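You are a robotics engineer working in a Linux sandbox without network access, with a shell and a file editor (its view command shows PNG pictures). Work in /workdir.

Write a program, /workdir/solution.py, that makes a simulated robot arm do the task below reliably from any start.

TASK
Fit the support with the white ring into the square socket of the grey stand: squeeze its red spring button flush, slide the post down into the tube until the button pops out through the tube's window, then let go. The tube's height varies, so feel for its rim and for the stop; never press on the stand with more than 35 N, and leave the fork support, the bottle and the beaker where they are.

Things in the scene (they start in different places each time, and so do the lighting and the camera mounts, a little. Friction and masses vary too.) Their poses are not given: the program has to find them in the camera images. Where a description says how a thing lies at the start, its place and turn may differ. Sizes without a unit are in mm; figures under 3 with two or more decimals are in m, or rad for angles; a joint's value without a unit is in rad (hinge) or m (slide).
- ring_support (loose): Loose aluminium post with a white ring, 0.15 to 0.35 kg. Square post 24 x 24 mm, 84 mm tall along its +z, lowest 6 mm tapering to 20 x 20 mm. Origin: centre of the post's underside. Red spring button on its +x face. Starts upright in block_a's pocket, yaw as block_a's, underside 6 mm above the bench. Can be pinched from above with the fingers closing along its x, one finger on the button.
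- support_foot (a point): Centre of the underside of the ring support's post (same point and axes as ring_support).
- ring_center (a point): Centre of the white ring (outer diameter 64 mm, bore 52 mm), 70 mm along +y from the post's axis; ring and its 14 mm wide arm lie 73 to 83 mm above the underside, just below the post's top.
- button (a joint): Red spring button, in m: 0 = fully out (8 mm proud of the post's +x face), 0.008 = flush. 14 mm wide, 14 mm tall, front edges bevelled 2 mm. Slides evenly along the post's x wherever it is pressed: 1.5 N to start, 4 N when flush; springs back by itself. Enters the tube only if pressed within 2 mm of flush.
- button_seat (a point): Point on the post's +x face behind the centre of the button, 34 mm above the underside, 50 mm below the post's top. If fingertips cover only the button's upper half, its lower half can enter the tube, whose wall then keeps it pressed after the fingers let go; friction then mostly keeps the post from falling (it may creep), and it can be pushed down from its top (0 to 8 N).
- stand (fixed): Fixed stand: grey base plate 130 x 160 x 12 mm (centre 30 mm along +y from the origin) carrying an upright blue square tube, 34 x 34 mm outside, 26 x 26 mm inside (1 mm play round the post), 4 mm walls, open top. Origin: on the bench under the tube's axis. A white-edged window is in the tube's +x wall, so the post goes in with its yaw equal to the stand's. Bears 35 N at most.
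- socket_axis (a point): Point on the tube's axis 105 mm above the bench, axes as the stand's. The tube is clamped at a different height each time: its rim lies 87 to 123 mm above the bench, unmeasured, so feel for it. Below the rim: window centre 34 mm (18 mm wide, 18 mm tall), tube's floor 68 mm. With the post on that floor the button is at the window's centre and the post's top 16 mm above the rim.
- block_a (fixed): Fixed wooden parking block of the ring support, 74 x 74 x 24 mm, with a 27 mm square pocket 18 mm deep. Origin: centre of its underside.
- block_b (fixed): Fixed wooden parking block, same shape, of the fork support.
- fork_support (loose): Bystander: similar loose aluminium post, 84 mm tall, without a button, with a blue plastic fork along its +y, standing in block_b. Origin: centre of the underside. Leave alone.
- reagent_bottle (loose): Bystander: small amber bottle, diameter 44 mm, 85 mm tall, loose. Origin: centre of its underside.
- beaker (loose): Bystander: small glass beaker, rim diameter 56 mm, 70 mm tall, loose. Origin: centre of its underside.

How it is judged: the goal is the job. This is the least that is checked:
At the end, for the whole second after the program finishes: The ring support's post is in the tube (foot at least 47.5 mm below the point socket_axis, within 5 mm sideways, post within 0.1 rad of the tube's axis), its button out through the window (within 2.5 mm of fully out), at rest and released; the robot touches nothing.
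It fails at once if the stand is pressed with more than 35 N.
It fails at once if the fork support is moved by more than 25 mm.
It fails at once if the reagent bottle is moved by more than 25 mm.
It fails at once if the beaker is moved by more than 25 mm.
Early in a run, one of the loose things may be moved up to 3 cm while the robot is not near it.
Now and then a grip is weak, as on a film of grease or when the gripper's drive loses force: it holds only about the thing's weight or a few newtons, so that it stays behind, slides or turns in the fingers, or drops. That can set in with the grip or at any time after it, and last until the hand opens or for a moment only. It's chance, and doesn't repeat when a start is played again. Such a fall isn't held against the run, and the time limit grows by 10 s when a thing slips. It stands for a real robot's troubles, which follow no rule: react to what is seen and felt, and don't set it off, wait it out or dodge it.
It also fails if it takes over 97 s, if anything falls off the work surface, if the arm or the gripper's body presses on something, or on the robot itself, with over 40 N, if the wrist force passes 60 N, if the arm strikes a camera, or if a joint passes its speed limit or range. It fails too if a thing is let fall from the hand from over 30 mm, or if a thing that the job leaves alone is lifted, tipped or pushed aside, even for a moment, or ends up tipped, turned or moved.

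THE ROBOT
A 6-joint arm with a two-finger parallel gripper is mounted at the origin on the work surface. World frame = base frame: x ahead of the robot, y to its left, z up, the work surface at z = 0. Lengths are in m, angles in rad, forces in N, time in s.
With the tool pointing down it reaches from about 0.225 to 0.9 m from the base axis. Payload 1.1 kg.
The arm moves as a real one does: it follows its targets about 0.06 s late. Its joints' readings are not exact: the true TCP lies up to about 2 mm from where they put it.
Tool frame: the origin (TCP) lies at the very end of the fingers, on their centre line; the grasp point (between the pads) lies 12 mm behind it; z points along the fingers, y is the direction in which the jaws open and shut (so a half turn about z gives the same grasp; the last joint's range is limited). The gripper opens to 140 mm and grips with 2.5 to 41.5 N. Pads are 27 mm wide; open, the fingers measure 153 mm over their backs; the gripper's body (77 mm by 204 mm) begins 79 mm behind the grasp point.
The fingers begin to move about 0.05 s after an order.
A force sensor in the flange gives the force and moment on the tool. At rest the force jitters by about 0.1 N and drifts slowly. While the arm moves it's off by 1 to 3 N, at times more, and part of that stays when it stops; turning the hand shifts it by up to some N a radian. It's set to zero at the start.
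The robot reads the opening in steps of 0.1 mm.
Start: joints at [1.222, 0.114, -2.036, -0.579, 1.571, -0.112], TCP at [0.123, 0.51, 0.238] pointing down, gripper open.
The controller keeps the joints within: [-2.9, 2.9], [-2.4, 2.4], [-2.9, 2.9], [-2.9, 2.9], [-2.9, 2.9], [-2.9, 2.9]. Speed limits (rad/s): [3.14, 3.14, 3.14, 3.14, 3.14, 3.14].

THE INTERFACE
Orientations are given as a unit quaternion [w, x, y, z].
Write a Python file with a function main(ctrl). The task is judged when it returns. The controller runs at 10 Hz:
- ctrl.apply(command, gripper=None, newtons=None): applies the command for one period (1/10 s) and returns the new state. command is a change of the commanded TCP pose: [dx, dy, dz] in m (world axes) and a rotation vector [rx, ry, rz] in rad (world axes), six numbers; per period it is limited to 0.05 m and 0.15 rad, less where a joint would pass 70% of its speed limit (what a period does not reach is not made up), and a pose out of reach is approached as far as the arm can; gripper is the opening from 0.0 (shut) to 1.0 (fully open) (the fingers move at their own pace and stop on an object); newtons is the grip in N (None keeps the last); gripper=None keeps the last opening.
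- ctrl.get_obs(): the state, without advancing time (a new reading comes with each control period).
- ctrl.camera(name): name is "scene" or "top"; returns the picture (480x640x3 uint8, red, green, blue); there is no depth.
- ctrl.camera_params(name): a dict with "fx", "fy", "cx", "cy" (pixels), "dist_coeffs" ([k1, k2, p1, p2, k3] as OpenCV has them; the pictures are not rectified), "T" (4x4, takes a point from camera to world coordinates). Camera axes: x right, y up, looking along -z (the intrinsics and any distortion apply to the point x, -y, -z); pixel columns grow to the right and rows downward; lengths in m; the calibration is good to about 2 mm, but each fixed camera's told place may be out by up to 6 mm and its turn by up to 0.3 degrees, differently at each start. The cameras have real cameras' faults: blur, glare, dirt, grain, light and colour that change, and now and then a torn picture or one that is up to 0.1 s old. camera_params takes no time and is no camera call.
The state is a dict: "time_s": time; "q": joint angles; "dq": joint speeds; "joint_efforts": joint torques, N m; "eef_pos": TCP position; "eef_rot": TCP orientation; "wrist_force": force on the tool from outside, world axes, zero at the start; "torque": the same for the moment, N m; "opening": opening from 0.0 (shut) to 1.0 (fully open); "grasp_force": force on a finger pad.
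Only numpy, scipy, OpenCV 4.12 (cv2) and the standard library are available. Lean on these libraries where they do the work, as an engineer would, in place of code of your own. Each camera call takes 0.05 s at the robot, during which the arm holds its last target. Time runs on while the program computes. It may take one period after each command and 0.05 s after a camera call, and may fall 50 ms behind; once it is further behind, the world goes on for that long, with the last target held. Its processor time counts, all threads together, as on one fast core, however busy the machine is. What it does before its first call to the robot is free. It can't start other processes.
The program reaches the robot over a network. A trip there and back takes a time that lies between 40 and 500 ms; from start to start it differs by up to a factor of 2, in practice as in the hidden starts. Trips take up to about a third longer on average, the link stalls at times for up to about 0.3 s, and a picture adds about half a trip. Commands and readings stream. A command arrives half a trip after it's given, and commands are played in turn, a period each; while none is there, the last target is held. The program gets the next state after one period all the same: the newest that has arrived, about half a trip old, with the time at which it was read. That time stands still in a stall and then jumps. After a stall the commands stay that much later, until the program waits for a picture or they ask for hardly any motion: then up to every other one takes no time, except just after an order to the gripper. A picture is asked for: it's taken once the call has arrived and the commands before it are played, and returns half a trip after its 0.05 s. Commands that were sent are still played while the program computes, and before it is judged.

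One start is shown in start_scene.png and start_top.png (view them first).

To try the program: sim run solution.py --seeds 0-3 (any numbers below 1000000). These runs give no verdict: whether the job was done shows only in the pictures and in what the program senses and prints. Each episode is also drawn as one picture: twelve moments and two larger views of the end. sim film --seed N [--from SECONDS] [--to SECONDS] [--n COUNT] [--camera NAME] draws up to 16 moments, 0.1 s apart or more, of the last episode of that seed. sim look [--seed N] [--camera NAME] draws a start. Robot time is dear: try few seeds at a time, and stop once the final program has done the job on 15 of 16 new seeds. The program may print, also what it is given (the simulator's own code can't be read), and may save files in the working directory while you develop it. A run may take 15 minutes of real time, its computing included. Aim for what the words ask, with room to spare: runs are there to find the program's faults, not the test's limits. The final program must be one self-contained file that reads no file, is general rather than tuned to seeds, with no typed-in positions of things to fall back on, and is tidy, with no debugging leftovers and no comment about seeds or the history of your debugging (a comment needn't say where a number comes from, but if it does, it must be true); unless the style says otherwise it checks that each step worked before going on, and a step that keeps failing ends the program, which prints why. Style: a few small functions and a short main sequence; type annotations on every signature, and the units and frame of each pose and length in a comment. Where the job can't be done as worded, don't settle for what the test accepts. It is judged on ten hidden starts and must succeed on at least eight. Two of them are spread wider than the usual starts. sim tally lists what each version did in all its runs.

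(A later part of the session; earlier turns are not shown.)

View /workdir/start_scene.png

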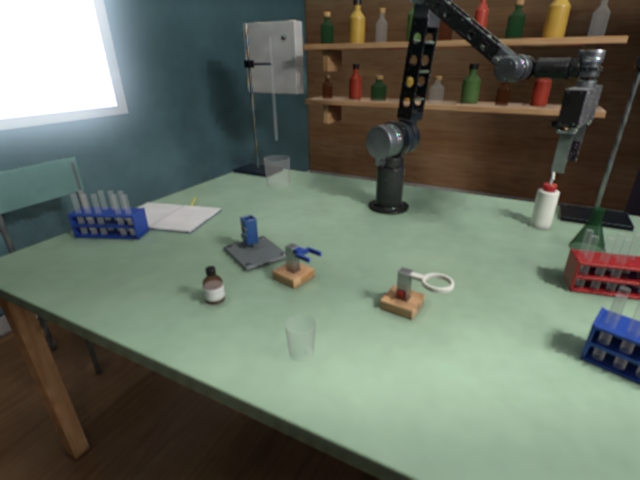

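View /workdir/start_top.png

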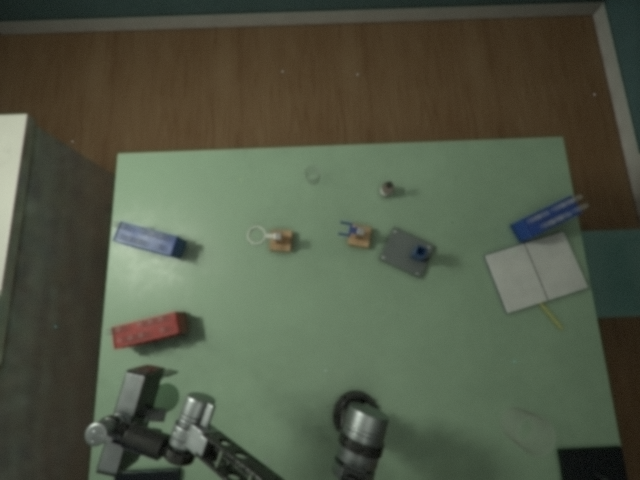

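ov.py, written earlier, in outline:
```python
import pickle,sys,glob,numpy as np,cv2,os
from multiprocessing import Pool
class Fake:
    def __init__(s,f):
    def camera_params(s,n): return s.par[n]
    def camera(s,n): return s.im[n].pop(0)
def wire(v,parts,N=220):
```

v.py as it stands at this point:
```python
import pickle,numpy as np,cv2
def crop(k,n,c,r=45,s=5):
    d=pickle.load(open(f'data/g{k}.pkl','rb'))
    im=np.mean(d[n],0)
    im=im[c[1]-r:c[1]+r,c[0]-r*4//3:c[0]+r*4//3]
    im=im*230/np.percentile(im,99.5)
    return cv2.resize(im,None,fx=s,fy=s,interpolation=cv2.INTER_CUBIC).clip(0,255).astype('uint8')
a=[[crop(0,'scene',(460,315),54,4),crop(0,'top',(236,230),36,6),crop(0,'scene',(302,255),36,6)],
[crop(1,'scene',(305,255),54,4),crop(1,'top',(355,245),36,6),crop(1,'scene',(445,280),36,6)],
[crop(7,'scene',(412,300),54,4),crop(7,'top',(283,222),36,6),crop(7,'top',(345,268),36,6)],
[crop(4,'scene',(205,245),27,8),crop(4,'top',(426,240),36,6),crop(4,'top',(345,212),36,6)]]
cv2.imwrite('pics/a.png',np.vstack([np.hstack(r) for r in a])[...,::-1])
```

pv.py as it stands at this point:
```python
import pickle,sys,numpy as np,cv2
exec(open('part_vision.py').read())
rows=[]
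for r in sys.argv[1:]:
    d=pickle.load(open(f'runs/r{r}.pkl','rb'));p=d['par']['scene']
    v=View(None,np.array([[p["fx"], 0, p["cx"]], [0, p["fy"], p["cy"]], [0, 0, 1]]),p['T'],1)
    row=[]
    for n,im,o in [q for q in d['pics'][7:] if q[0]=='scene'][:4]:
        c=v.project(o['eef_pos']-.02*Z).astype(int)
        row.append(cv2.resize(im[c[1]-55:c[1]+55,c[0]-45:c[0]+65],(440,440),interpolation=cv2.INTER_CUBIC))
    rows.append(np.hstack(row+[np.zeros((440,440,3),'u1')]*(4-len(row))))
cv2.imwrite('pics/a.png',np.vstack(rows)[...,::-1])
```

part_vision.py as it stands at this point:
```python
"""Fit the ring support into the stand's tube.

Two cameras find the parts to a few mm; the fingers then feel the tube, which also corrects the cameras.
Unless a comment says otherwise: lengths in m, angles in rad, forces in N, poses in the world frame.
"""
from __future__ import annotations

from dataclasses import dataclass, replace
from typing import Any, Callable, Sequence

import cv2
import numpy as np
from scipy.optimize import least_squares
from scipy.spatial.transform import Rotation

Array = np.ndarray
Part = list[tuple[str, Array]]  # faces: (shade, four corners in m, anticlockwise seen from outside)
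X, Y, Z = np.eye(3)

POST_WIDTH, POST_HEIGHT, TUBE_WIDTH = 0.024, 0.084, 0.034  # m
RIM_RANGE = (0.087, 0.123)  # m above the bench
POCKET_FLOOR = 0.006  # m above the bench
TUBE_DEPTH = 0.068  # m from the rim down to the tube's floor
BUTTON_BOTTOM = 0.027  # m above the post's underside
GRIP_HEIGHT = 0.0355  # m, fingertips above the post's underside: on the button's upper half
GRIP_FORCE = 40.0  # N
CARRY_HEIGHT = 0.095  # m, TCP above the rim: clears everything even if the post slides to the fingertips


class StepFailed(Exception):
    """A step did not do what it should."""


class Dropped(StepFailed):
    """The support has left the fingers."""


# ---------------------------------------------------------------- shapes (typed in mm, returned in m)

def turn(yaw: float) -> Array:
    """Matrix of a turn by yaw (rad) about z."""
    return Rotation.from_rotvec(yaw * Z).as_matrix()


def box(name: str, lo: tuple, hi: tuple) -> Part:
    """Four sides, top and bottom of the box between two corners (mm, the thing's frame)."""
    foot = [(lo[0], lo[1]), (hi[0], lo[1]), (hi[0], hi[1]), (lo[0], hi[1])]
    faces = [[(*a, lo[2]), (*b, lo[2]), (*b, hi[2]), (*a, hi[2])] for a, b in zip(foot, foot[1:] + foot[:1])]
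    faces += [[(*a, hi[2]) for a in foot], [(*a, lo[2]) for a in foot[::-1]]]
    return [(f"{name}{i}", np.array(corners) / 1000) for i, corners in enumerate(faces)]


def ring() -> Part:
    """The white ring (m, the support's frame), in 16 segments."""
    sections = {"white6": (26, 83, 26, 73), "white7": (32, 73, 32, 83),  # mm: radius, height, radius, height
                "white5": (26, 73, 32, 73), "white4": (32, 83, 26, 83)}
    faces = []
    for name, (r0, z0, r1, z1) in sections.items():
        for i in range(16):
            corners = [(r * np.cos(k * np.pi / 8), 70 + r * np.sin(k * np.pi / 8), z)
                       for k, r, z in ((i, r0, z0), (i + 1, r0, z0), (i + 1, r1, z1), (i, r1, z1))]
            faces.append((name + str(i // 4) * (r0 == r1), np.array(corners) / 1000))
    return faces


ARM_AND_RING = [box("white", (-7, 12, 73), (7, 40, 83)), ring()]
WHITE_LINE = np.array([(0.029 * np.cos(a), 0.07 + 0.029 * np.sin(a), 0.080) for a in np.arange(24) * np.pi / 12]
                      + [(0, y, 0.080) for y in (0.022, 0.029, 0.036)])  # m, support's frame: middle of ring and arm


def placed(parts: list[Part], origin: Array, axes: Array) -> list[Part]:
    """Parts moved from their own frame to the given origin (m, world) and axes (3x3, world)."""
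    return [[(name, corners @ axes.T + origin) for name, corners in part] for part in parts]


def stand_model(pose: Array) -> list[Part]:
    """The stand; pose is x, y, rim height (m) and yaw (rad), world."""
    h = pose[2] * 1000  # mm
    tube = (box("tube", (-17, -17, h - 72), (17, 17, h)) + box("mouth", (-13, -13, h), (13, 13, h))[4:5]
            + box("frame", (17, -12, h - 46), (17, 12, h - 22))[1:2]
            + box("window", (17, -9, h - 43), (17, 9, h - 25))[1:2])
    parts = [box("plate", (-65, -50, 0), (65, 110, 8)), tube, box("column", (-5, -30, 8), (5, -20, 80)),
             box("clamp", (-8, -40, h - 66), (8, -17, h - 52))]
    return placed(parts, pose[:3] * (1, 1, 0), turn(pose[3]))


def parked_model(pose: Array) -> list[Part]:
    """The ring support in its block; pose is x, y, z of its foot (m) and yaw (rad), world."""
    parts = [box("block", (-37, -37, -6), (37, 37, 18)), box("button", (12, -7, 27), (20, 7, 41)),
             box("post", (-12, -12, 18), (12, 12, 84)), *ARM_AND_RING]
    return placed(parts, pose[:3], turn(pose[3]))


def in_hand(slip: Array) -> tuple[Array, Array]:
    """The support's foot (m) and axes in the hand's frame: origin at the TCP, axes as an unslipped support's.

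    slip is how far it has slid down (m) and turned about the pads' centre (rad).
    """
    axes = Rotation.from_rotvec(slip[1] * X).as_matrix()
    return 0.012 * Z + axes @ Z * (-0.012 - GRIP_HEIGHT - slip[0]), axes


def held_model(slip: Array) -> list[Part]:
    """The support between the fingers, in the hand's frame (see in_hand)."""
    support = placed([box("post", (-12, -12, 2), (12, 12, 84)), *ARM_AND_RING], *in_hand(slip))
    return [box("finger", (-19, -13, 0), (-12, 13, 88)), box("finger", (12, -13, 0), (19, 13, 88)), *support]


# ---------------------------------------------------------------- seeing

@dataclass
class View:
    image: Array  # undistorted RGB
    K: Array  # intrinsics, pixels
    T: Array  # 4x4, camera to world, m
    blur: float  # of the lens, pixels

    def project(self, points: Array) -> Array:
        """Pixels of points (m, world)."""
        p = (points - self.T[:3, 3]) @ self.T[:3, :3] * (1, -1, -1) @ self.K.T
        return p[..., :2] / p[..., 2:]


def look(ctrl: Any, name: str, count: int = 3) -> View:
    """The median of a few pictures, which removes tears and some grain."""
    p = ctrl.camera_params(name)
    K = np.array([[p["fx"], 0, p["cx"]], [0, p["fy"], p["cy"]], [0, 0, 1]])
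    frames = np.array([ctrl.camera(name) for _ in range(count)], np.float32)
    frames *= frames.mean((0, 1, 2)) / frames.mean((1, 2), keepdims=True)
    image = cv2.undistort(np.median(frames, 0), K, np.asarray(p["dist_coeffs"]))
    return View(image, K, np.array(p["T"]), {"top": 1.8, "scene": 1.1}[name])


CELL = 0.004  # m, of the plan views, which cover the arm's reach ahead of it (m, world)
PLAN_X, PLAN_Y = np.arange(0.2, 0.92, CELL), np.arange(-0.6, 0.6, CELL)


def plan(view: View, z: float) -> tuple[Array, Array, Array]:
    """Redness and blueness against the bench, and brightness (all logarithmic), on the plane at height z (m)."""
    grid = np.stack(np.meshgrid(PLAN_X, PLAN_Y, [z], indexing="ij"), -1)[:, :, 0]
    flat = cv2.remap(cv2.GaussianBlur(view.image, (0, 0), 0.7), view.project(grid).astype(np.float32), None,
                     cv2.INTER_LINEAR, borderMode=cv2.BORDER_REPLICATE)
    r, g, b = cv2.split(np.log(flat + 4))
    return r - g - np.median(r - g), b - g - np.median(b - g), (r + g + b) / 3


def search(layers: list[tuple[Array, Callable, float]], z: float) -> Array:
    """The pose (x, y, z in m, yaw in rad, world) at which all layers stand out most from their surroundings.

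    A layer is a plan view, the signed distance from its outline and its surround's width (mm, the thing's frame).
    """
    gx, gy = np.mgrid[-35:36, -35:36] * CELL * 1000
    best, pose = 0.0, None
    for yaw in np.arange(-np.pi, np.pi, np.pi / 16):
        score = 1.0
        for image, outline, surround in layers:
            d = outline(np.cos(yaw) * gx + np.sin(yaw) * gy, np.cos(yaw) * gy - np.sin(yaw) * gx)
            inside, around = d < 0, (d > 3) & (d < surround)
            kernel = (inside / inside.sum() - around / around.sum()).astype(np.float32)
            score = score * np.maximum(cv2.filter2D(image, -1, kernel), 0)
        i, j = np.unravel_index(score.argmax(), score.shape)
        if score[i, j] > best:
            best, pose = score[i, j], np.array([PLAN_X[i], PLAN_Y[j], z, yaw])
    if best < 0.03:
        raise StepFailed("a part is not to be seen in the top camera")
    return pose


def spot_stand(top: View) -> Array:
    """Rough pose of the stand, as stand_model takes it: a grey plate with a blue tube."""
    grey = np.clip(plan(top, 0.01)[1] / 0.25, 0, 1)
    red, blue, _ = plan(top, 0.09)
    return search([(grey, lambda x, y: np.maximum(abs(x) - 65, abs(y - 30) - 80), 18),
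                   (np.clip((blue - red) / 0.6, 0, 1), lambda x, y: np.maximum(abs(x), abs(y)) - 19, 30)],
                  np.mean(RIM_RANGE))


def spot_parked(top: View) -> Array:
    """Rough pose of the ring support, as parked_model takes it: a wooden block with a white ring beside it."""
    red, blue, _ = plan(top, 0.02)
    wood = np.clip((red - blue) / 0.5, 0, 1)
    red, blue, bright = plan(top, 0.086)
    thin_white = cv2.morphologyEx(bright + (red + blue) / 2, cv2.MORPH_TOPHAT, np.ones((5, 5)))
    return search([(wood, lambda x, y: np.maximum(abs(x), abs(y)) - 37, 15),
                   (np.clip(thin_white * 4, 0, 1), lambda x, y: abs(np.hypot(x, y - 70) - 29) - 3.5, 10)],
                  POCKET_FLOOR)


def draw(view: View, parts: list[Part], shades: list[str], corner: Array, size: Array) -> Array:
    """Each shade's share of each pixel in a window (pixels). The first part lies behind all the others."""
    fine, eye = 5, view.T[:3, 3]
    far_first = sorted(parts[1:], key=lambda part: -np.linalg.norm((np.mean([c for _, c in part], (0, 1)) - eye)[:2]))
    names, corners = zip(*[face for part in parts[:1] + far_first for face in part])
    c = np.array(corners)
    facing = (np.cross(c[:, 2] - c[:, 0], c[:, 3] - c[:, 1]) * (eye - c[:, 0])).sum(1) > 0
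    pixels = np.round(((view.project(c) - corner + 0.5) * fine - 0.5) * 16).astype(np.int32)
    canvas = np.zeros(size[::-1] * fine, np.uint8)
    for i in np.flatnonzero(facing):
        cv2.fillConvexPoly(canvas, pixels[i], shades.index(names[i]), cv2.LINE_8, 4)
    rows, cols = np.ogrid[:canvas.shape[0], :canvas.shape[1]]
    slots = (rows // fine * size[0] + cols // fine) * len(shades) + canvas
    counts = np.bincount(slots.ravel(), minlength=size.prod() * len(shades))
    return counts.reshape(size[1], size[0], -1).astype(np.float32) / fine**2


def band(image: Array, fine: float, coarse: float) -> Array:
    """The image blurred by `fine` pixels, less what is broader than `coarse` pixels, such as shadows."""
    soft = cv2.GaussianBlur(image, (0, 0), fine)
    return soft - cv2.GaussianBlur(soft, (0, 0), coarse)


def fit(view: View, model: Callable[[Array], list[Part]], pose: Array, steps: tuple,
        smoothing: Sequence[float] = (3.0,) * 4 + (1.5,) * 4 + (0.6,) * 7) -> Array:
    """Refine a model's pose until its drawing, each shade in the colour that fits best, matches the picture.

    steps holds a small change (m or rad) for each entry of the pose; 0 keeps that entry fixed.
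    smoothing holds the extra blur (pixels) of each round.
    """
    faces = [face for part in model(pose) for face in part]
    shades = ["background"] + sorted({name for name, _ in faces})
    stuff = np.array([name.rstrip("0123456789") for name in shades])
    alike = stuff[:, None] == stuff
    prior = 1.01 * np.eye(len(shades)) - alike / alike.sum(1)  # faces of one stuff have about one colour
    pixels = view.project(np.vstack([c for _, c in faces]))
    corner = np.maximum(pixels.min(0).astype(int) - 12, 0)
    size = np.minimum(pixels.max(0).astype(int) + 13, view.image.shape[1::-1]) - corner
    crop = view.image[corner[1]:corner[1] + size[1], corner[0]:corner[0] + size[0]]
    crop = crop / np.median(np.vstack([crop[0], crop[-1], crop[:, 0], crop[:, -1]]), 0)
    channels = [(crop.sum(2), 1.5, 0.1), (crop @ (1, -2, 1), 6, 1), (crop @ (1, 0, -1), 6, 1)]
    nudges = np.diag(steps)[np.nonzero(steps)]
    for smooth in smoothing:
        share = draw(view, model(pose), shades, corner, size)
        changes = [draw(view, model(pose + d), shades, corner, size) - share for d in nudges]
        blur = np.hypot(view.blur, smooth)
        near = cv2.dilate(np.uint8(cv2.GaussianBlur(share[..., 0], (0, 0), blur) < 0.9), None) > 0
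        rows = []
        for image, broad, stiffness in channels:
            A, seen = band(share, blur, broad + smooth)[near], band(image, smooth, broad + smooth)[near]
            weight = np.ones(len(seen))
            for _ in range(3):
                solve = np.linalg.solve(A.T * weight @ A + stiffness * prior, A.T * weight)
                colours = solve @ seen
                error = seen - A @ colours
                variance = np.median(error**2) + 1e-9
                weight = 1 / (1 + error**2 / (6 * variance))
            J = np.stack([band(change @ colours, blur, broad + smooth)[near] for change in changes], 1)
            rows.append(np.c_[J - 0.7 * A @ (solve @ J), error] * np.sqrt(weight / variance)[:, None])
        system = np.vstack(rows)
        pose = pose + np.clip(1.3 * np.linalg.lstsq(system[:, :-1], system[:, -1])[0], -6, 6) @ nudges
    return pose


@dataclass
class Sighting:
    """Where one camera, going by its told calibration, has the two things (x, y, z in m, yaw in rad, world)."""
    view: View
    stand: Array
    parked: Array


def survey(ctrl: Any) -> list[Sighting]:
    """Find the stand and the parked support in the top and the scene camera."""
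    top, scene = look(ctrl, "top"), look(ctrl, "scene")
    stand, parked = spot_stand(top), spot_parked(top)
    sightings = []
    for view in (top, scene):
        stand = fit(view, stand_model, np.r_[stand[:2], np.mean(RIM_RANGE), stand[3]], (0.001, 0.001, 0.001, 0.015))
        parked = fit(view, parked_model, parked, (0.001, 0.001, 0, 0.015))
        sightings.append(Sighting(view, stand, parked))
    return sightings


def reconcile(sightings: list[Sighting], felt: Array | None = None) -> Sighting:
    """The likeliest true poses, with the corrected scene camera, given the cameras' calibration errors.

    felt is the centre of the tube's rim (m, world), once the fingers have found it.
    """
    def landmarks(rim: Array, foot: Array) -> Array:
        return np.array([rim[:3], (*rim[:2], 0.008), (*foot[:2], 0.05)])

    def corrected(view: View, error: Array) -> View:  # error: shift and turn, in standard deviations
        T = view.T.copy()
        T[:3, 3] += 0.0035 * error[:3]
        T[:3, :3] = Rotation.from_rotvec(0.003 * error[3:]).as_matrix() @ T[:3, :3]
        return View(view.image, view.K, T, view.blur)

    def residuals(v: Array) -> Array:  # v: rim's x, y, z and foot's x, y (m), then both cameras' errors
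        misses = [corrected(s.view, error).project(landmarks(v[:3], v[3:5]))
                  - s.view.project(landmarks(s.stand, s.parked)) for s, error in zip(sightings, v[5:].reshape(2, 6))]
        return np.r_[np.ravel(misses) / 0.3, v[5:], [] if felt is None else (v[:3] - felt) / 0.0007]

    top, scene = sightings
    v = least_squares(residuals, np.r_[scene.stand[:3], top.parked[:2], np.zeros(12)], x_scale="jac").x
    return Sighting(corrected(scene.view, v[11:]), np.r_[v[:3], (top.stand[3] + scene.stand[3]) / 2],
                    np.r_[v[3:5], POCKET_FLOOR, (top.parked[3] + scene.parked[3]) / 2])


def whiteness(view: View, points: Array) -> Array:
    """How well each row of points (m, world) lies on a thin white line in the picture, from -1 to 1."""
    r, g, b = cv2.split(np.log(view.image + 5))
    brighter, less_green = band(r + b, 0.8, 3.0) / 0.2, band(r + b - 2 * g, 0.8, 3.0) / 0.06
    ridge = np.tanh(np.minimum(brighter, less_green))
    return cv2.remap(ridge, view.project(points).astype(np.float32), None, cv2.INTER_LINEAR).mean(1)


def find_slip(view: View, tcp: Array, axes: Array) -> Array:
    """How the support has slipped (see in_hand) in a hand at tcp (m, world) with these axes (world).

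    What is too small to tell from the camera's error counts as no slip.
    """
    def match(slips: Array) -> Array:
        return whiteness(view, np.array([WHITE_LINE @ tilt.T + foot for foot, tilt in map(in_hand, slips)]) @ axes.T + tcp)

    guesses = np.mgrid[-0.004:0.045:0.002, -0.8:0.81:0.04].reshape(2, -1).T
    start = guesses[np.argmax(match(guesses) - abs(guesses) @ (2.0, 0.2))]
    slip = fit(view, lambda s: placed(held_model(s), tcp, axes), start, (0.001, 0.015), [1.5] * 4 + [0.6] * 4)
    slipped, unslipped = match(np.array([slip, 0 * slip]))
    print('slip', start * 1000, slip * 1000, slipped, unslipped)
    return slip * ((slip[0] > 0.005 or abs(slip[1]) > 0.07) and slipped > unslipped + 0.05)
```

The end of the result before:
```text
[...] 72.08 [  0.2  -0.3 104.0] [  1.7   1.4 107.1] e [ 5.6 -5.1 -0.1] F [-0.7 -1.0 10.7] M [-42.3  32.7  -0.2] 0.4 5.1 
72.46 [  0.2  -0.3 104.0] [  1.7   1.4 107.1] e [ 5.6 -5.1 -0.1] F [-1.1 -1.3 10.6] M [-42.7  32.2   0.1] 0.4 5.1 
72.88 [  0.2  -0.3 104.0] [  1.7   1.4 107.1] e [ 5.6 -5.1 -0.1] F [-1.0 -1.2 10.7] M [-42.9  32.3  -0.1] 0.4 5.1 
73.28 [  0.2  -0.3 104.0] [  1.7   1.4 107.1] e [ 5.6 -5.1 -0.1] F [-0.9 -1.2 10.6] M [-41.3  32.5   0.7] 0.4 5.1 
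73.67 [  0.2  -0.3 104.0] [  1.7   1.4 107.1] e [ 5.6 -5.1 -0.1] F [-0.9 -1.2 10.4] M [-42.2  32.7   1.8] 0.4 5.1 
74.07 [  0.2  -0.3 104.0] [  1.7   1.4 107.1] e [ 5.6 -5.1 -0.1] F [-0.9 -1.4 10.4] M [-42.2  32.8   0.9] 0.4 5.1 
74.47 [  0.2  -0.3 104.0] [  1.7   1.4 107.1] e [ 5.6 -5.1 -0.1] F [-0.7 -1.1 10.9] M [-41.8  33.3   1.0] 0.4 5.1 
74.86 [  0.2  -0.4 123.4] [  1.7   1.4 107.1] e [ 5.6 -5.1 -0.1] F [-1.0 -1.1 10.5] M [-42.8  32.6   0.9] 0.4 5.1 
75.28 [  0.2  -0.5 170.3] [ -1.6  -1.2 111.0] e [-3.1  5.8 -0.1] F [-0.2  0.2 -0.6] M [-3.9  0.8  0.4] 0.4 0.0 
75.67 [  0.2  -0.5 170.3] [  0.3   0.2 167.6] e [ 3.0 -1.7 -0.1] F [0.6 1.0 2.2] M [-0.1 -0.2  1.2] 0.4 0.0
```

```bash
cd /workdir; cat > mg.py <<'E'
from ov import *
def s2(layers,z):
    gx, gy = np.mgrid[-35:36, -35:36] * CELL * 1000;M=0
    for yaw in np.arange(-np.pi, np.pi, np.pi / 16):
        score = 1.0
        for image, outline, surround in layers:
            d = outline(np.cos(yaw) * gx + np.sin(yaw) * gy, np.cos(yaw) * gy - np.sin(yaw) * gx)
            inside, around = d < 0, (d > 3) & (d < surround)
            score = score * np.maximum(cv2.filter2D(image, -1, (inside / inside.sum() - around / around.sum()).astype(np.float32)), 0)
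        M=np.maximum(M,score)
    i,j=np.unravel_index(M.argmax(),M.shape);b=M[i,j];M[max(i-12,0):i+12,j-12:j+12]=0
    return round(float(b),2),round(float(M.max()),2)
def job(f):
    import ov
    t,s=survey(Fake(f))
    hs=[fit(s.view,stand_model,np.r_[t.stand[:2],h,t.stand[3]],(0.001,0.001,0.001,0.015))[2] for h in(.092,.118)]
    o=ov.search;ov.search=s2;m=spot_stand(t.view),spot_parked(t.view);ov.search=o
    print(f,m,np.array([s.stand[2],*hs])*1000,(s.stand-t.stand)*1000,(s.parked-t.parked)[[0,1,3]]*1000,flush=True)
if __name__=='__main__':
    np.set_printoptions(precision=0)
    Pool(4).map(job,sorted(glob.glob('runs/*')+glob.glob('data/*')))
E
OPENBLAS_NUM_THREADS=1 python3 mg.py
```

```text
data/g4.pkl ((0.37, 0.06), (0.17, 0.04)) [96. 95. 98.] [ 4. -3.  2. 11.] [ 1. -3. 33.]
data/g6.pkl ((0.27, 0.07), (0.19, 0.07)) [ 87.  87. 108.] [-3. -3. -5.  7.] [-0. -6. 11.]
data/g2.pkl ((0.35, 0.04), (0.12, 0.03)) [110. 110. 110.] [-1.  2. -5.  5.] [ 3.  4. 13.]
data/g0.pkl ((0.21, 0.07), (0.15, 0.03)) [112. 104. 112.] [-15.  -3.   0.   5.] [-13.  -6.  31.]
data/g3.pkl ((0.31, 0.08), (0.18, 0.04)) [90. 90. 90.] [-1. 10. -3. -3.] [-3.  6. -5.]
data/g5.pkl ((0.29, 0.1), (0.19, 0.04)) [107. 107. 107.] [ 4.  1. -5.  4.] [ 5.  1. 12.]
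data/g7.pkl ((0.33, 0.09), (0.17, 0.03)) [104. 104. 104.] [ -5.   1.   2. -14.] [-3.  3.  2.]
data/g1.pkl ((0.34, 0.06), (0.09, 0.03)) [121. 100. 121.] [14. -5. -5. 25.] [ 10.  -8. -22.]
runs/r0847.pkl ((0.3, 0.1), (0.16, 0.03)) [110. 110. 110.] [-0.  4. -2.  8.] [ 4.  6. 16.]
runs/r2396.pkl ((0.14, 0.04), (0.04, 0.03)) [92. 92. 94.] [ 6. -4. -1.  7.] [ 5. -4. -3.]
runs/r1878.pkl ((0.26, 0.1), (0.15, 0.02)) [106. 106. 124.] [10.  9. -1.  1.] [14. 12. -2.]
runs/r2901.pkl ((0.34, 0.07), (0.11, 0.02)) [117. 117. 117.] [13. -7.  1. 21.] [14. -6. 14.]
runs/r1176.pkl ((0.31, 0.06), (0.16, 0.03)) [93. 93. 93.] [-12.  -9.  -5.  14.] [ -8. -10.  33.]
runs/r2780.pkl ((0.33, 0.06), (0.09, 0.03)) [121. 100. 121.] [14. -5. -2. 23.] [ 10.  -8. -17.]
runs/r2309.pkl ((0.33, 0.08), (0.16, 0.03)) [101. 101. 101.] [  5.   2. -11. -34.] [  8.   2. -43.]
runs/r3341.pkl ((0.37, 0.06), (0.18, 0.04)) [96. 95. 98.] [ 4. -4.  1.  1.] [ 1. -3. 31.]
runs/r6967.pkl ((0.31, 0.07), (0.11, 0.04)) [114. 114. 114.] [ 3.  3.  0. -5.] [  5.  -1. -13.]
runs/r4328.pkl ((0.26, 0.07), (0.09, 0.04)) [119.  98. 119.] [ 4. -2. -6. 15.] [ 3. -4. -8.]
runs/r6439.pkl ((0.25, 0.05), (0.12, 0.05)) [100.  99.  99.] [-10.   1.  -9.  -0.] [-7.  1. -5.]
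runs/r7371.pkl ((0.35, 0.04), (0.12, 0.03)) [110. 110. 110.] [-1.  3. -4. -2.] [3. 4. 9.]
runs/r7074.pkl ((0.31, 0.08), (0.18, 0.03)) [90. 90. 90.] [-0. 10. -2. 15.] [-3.  6. -2.]
runs/r6520.pkl ((0.34, 0.11), (0.14, 0.02)) [88. 88. 88.] [-3.  1. -6.  7.] [ 1.  1. -7.]
runs/r7802.pkl ((0.28, 0.1), (0.17, 0.02)) [106. 106. 106.] [-5.  5. -3.  4.] [-1.  8.  4.]
runs/r5653.pkl ((0.09, 0.05), (0.12, 0.02)) [90. 90. 91.] [-9. -2. -6.  4.] [-6. -1. 12.]
runs/r9327.pkl ((0.32, 0.08), (0.07, 0.03)) [104. 104. 104.] [ 8.  6. -6. 28.] [8. 3. 6.]
runs/r8508.pkl ((0.32, 0.07), (0.11, 0.03)) [106. 106. 106.] [-6. -6. -7. 12.] [-7. -5. -7.]
runs/r8659.pkl ((0.28, 0.08), (0.16, 0.02)) [ 94.  94. 116.] [ 7. -1. -2.  4.] [ 4.  1. -4.]
```

```bash
cd /workdir; cat > v.py <<'E'
from ov import *
rows=[]
for r in '2396 5653 9327'.split():
    c=Fake(f'runs/r{r}.pkl');t=look(c,'top');s=look(c,'scene')
    red, blue, bright = plan(t, 0.086)
    tw = cv2.morphologyEx(bright + (red + blue) / 2, cv2.MORPH_TOPHAT, np.ones((5, 5)))
    r2,b2,_=plan(t,.02)
    P=np.vstack([np.hstack([tw*4,(r2-b2)/.5]),np.hstack([b2/.25,(blue-red)/.6])])
    rows.append(np.hstack([t.image[60:420],np.dstack([P*255]*3),s.image[100:460,100:600]]))
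cv2.imwrite('pics/a.png',np.vstack(rows)[...,::-1].clip(0,255).astype('u1'))
E
python3 v.py
```

View /workdir/pics/a.png

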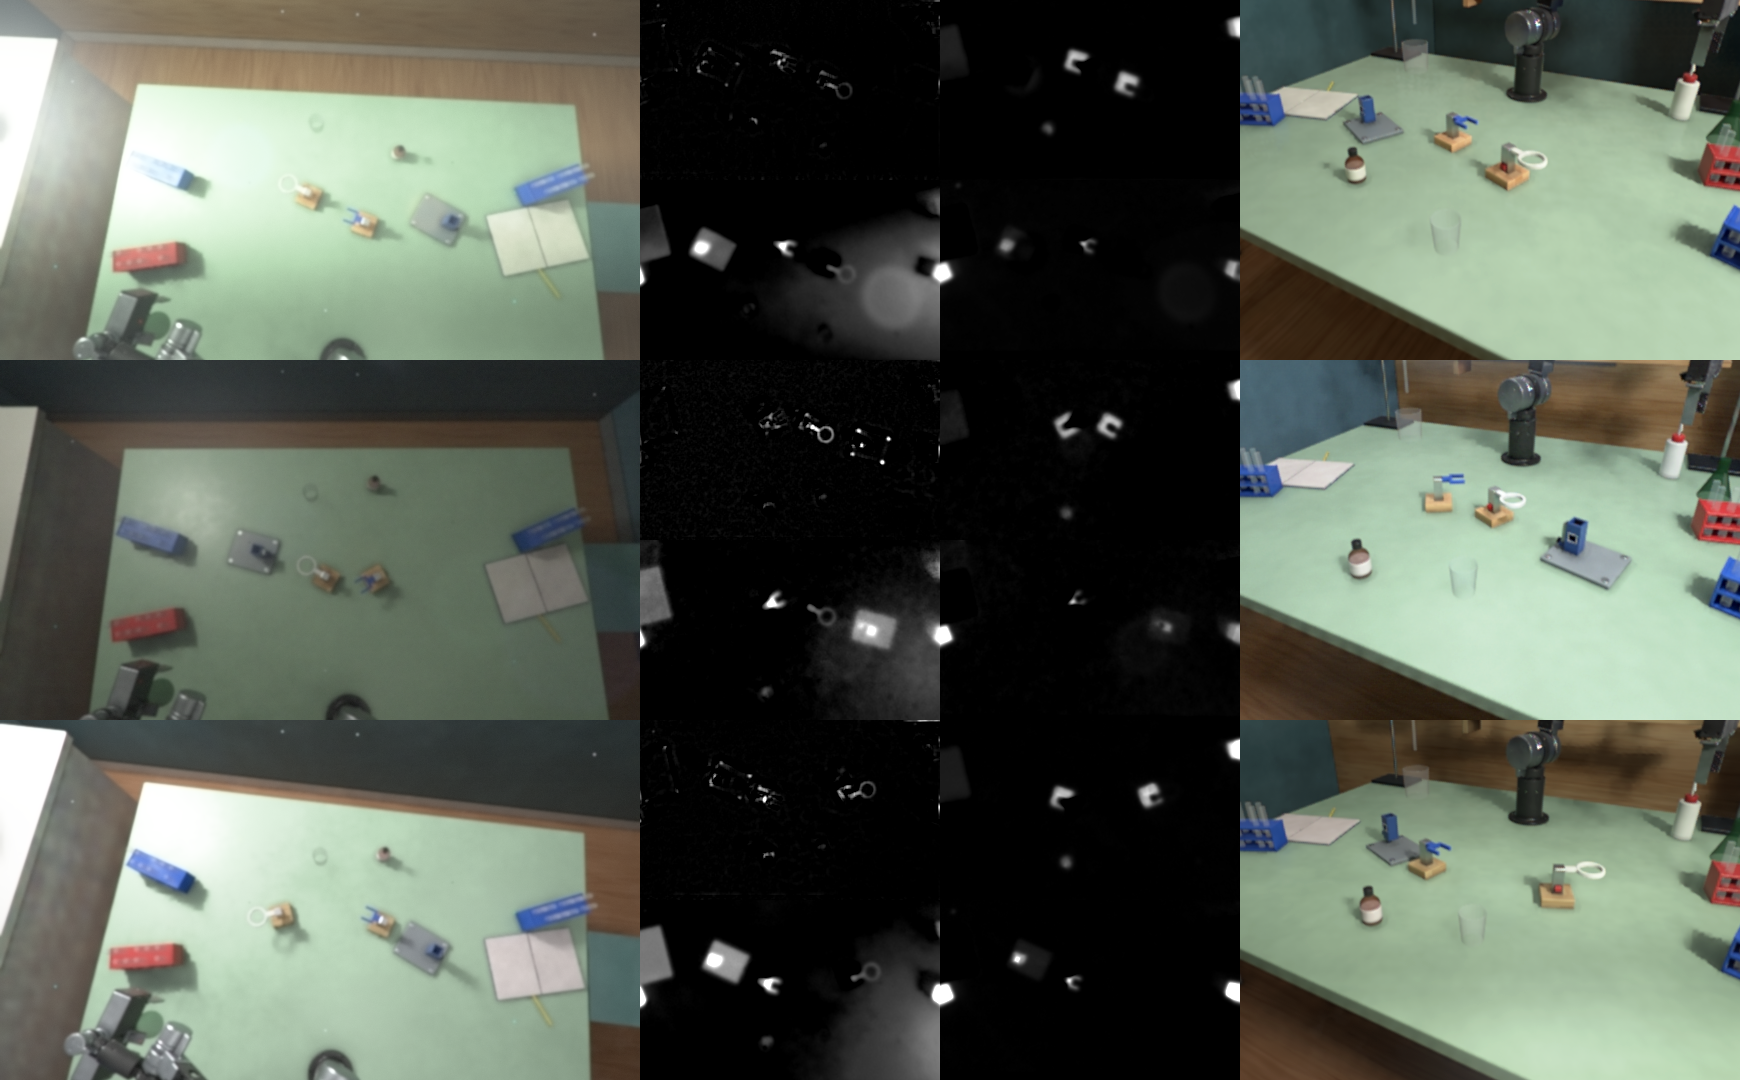

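```bash
cd /workdir; python3 - <<'E'
s=open('part_vision.py').read()
a=s.index("CELL = 0.004");b=s.index("def draw(")
s=s[:a]+'''def band(image: Array, fine: float, coarse: float) -> Array:
    """The image blurred by `fine` pixels, less what is broader than `coarse` pixels, such as shadows."""
    soft = cv2.GaussianBlur(image, (0, 0), fine)
    return soft - cv2.GaussianBlur(soft, (0, 0), coarse)


def white_lines(view: View) -> Array:
    """A picture, from -1 to 1, of how much brighter and less green each pixel is than those just around it."""
    r, g, b = cv2.split(np.log(view.image + 5))
    return np.tanh(np.minimum(band(r + b, 0.8, 3.0) / 0.2, band(r + b - 2 * g, 0.8, 3.0) / 0.06))


def whiteness(view: View, rings: Array) -> Array:
    """How well each row of points (m, world) lies on a thin white line, from -1 to 1."""
    return view.sample(white_lines(view), rings).mean(1)


def tint(view: View, points: Array, mix: tuple) -> Array:
    """A weighted sum of log red, green and blue at rows of points (m, world), less its median."""
    values = view.sample(np.log(cv2.GaussianBlur(view.image, (0, 0), 0.7) + 4) @ np.float32(mix), points)
    return values - np.median(values)


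def plane(z: float) -> Array:
    """A grid of points (m, world) at height z (m) over the arm's reach ahead of it."""
    return np.mgrid[0.2:0.92:CELL, -0.6:0.6:CELL, z:z + 1].transpose(1, 2, 3, 0)[:, :, 0]


def stand_cues(view: View) -> list[Cue]:
    """A grey plate with a blue tube."""
    grey, blue = tint(view, plane(0.01), (0, -4, 4)), tint(view, plane(0.085), (-2, 0, 2))
    return [(grey, lambda x, y: np.maximum(abs(x) - 65, abs(y - 30) - 80), 18),
            (blue, lambda x, y: np.maximum(abs(x), abs(y)) - 19, 30)]


def parked_cues(view: View) -> list[Cue]:
    """A wooden block with a white ring beside it."""
    wood, white = tint(view, plane(0.02), (2, 0, -2)), view.sample(white_lines(view), plane(0.087))
    return [(wood, lambda x, y: np.maximum(abs(x), abs(y)) - 37, 15),
            (2 * white, lambda x, y: abs(np.hypot(x, y - 70) - 29) - 3.5, 10)]


def contrast(cues: list[Cue], yaw: float) -> Array:
    """For each cell of the plane, how much all cues stand out if the thing is there with this yaw (rad)."""
    gx, gy = np.mgrid[-35:36, -35:36] * CELL * 1000  # mm
    score = 1.0
    for strength, outline, surround in cues:
        d = outline(np.cos(yaw) * gx + np.sin(yaw) * gy, np.cos(yaw) * gy - np.sin(yaw) * gx)
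        inside, around = d < 0, (d > 3) & (d < surround)
        kernel = np.float32(inside / inside.sum() - around / around.sum())
        score = score * np.maximum(cv2.filter2D(np.clip(strength, 0, 1), -1, kernel), 0)
    return score


def spot(top: list[Cue], scene: list[Cue], z: float) -> Array:
    """The rough pose (x, y, z in m, yaw in rad, world) that the cues of both cameras like best."""
    yaws = np.arange(-np.pi, np.pi, np.pi / 16)
    leeway = np.ones((11, 11))  # cells by which the cameras may disagree
    scores = np.array([contrast(top, yaw) + cv2.dilate(contrast(scene, yaw), leeway) for yaw in yaws])
    k, i, j = np.unravel_index(scores.argmax(), scores.shape)
    if scores[k, i, j] < 0.04:
        raise StepFailed("the stand or the ring support is not to be seen")
    return np.r_[plane(z)[i, j], yaws[k]]


def rough_rim(scene: View, stand: Array) -> float:
    """The rim height (m) that puts the tube of this stand (see stand_model) where the picture is bluest."""
    rims = np.linspace(*RIM_RANGE, 19)
    tube = np.mgrid[-1:2:2, -1:2:2, -6:1].reshape(3, -1).T * 0.012 @ turn(stand[3]).T  # m from the rim's centre
    blue = tint(scene, tube + stand[:3] * (1, 1, 0) + rims[:, None, None] * Z, (-1, 0, 1))
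    return rims[np.minimum(blue, 0).mean(1).argmax()]


'''+s[b:]
a=s.index("def band(",s.index("def draw("));b=s.index("def fit(");s=s[:a]+s[b:]
a=s.index("def whiteness(",s.index("def reconcile("));b=s.index("def find_slip(");s=s[:a]+s[b:]
s=s.replace('''        return p[..., :2] / p[..., 2:]
''','''        return p[..., :2] / p[..., 2:]

    def sample(self, picture: Array, points: Array) -> Array:
        """The values that a picture of this view has at rows of points (m, world)."""
        return cv2.remap(picture, np.float32(self.project(points)), None, cv2.INTER_LINEAR,
                         borderMode=cv2.BORDER_REPLICATE)
''')
s=s.replace('''X, Y, Z = np.eye(3)
''','''Cue = tuple[Array, Callable, float]  # plan view, signed distance from an outline and its surround's width (mm)
X, Y, Z = np.eye(3)
''').replace("GRIP_FORCE = ","CELL = 0.004  # m, the grid of the plan views\nGRIP_FORCE = ")
a=s.index("    stand, parked = spot_stand");b=s.index("def reconcile(")
s=s[:a]+'''    stand = spot(stand_cues(top), stand_cues(scene), np.mean(RIM_RANGE))
    parked = spot(parked_cues(top), parked_cues(scene), POCKET_FLOOR)
    sightings = []
    for view in (top, scene):
        stand = fit(view, stand_model, stand, (0.001, 0.001, 0, 0.015), [3.0] * 5)
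        stand[2] = rough_rim(scene, stand)
        stand = fit(view, stand_model, stand, (0.001, 0.001, 0.001, 0.015), [1.5] * 5 + [0.6] * 7)
        parked = fit(view, parked_model, parked, (0.001, 0.001, 0, 0.015), [3.0] * 4 + [1.5] * 4 + [0.6] * 7)
        sightings.append(Sighting(view, stand.copy(), parked))
    for a, b in ((sightings[0].stand, stand), (sightings[0].parked, parked)):
        if np.any(abs(a - b) > (0.04, 0.04, 0.03, 0.12)):
            raise StepFailed("the two cameras disagree")
    return sightings


'''+s[b:]
s=s.replace("steps: tuple,\n        smoothing: Sequence[float] = (3.0,) * 4 + (1.5,) * 4 + (0.6,) * 7) -> Array:","steps: tuple, smoothing: list[float]) -> Array:").replace(", Sequence","")
a=s.index("    def match(slips")
s=s[:a]+'''    guesses = np.mgrid[-0.004:0.045:0.002, -0.8:0.81:0.04].reshape(2, -1).T
    rings = np.array([WHITE_LINE @ tilt.T + foot for foot, tilt in map(in_hand, guesses)]) @ axes.T + tcp
    scores = whiteness(view, rings) - abs(guesses) @ (2.0, 0.2)
    slip = fit(view, lambda s: placed(held_model(s), tcp, axes), guesses[scores.argmax()], (0.001, 0.015),
               [1.5] * 4 + [0.6] * 4)
    plain = scores.max() > scores[np.all(abs(guesses) < (0.003, 0.02), 1)].max() + 0.05
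    print('slip', guesses[scores.argmax()] * 1000, slip * 1000, plain)
    return slip * (plain and (slip[0] > 0.005 or abs(slip[1]) > 0.07))
'''
open('part_vision.py','w').write(s)
E
cat > mg.py <<'E'
from ov import *
def s2(top,scene):
    yaws = np.arange(-np.pi, np.pi, np.pi / 16)
    S=np.array([contrast(top, yaw) + cv2.dilate(contrast(scene, yaw), np.ones((11,11))) for yaw in yaws]);M=S.max(0)
    k,i,j=np.unravel_index(S.argmax(),S.shape);b=M[i,j];M[max(i-15,0):i+15,j-15:j+15]=0
    far=abs((np.arange(32)-k+16)%32-16)>3
    return round(float(b),2),round(float(M.max()),2),round(float(S[far].max()),2)
def job(f):
    t,s=survey(Fake(f))
    m=s2(stand_cues(t.view),stand_cues(s.view)),s2(parked_cues(t.view),parked_cues(s.view))
    print(f,m,np.array([s.stand[2],rough_rim(s.view,s.stand),rough_rim(s.view,t.stand)])*1000,(s.stand-t.stand)*1000,(s.parked-t.parked)[[0,1,3]]*1000,flush=True)
if __name__=='__main__':
    np.set_printoptions(precision=0)
    Pool(4).map(job,sorted(glob.glob('runs/*')+glob.glob('data/*')))
E
OPENBLAS_NUM_THREADS=1 python3 mg.py | sort
```

```text
data/g0.pkl ((0.45, 0.19, 0.31), (0.6, 0.22, 0.26)) [112. 109. 121.] [-15.  -3.   2.   9.] [-13.  -6.  31.]
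data/g1.pkl ((0.66, 0.26, 0.46), (0.55, 0.29, 0.17)) [121. 117.  87.] [15. -5. -3. 26.] [ 10.  -8. -22.]
data/g2.pkl ((0.6, 0.21, 0.45), (0.63, 0.28, 0.18)) [110. 107. 107.] [-1.  2. -5.  5.] [ 3.  4. 12.]
data/g3.pkl ((0.74, 0.26, 0.52), (0.6, 0.19, 0.19)) [90. 87. 87.] [-1.  9. -2. -5.] [-3.  6. -2.]
data/g4.pkl ((0.77, 0.29, 0.54), (0.59, 0.21, 0.16)) [95. 95. 91.] [ 3. -5. -1. 11.] [ 0. -3. 32.]
data/g5.pkl ((0.62, 0.2, 0.48), (0.48, 0.24, 0.18)) [107. 107. 103.] [ 3.  1. -5.  3.] [ 5.  1. 12.]
data/g6.pkl ((0.82, 0.28, 0.53), (0.46, 0.14, 0.14)) [87. 87. 87.] [-3. -3. -8.  7.] [-0. -6. 11.]
data/g7.pkl ((0.63, 0.21, 0.48), (0.62, 0.23, 0.24)) [104. 103. 105.] [-4.  1.  0. -1.] [-3.  3.  2.]
runs/r0847.pkl ((0.58, 0.25, 0.46), (0.52, 0.27, 0.27)) [110. 107. 103.] [-0.  4. -3.  7.] [ 4.  6. 16.]
runs/r1176.pkl ((0.51, 0.17, 0.37), (0.42, 0.09, 0.15)) [93. 93. 99.] [-13.  -9.  -2.  11.] [ -8. -10.  34.]
runs/r1878.pkl ((0.61, 0.22, 0.41), (0.59, 0.27, 0.16)) [106. 105.  87.] [11.  9. -2.  3.] [13. 12. -3.]
runs/r2309.pkl ((0.57, 0.17, 0.39), (0.61, 0.16, 0.16)) [101.  97.  95.] [  4.   2.  -8. -36.] [  8.   2. -43.]
runs/r2396.pkl ((0.54, 0.28, 0.37), (0.42, 0.28, 0.18)) [92. 89. 87.] [ 7. -3. -4. 14.] [ 5. -5. -4.]
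runs/r2780.pkl ((0.66, 0.26, 0.46), (0.56, 0.3, 0.17)) [121. 117.  87.] [14. -5. -2. 26.] [ 10.  -8. -17.]
runs/r2901.pkl ((0.48, 0.15, 0.34), (0.61, 0.22, 0.13)) [117. 113. 107.] [13. -7.  1. 22.] [14. -6. 14.]
runs/r3341.pkl ((0.77, 0.29, 0.54), (0.58, 0.21, 0.16)) [95. 95. 91.] [ 3. -5. -0. 14.] [ 1. -3. 31.]
runs/r4328.pkl ((0.52, 0.21, 0.38), (0.61, 0.29, 0.18)) [119. 117. 117.] [ 3. -2. -6. 12.] [ 3. -4. -8.]
runs/r5653.pkl ((0.54, 0.19, 0.35), (0.53, 0.15, 0.15)) [90. 87. 93.] [-8. -2. -7.  8.] [-6. -1.  8.]
runs/r6439.pkl ((0.73, 0.21, 0.48), (0.57, 0.16, 0.18)) [100.  97. 103.] [-10.   1. -12.  15.] [-7.  1. -5.]
runs/r6520.pkl ((0.79, 0.24, 0.61), (0.69, 0.16, 0.16)) [88. 87. 87.] [-3.  1. -6.  5.] [ 1.  1. -7.]
runs/r6967.pkl ((0.64, 0.3, 0.44), (0.55, 0.25, 0.16)) [113. 111. 109.] [3. 3. 1. 7.] [  5.  -1. -13.]
runs/r7074.pkl ((0.73, 0.26, 0.51), (0.59, 0.19, 0.19)) [90. 87. 87.] [-0.  9. -3. 10.] [-3.  6. -2.]
runs/r7371.pkl ((0.6, 0.21, 0.45), (0.63, 0.28, 0.18)) [110. 107. 107.] [-1.  3. -4. -2.] [ 3.  3. 10.]
runs/r7802.pkl ((0.7, 0.27, 0.47), (0.4, 0.21, 0.21)) [106. 105.  95.] [-5.  5. -0.  1.] [-1.  8.  1.]
runs/r8508.pkl ((0.56, 0.19, 0.44), (0.74, 0.17, 0.2)) [106. 105. 107.] [-6. -6. -9. 10.] [-7. -5. -7.]
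runs/r8659.pkl ((0.69, 0.22, 0.51), (0.51, 0.16, 0.16)) [94. 91. 89.] [ 6. -1. -1.  4.] [ 4.  1. -1.]
runs/r9327.pkl ((0.61, 0.27, 0.44), (0.54, 0.18, 0.17)) [104. 101.  97.] [ 8.  6. -5. 33.] [9. 3. 9.]
```

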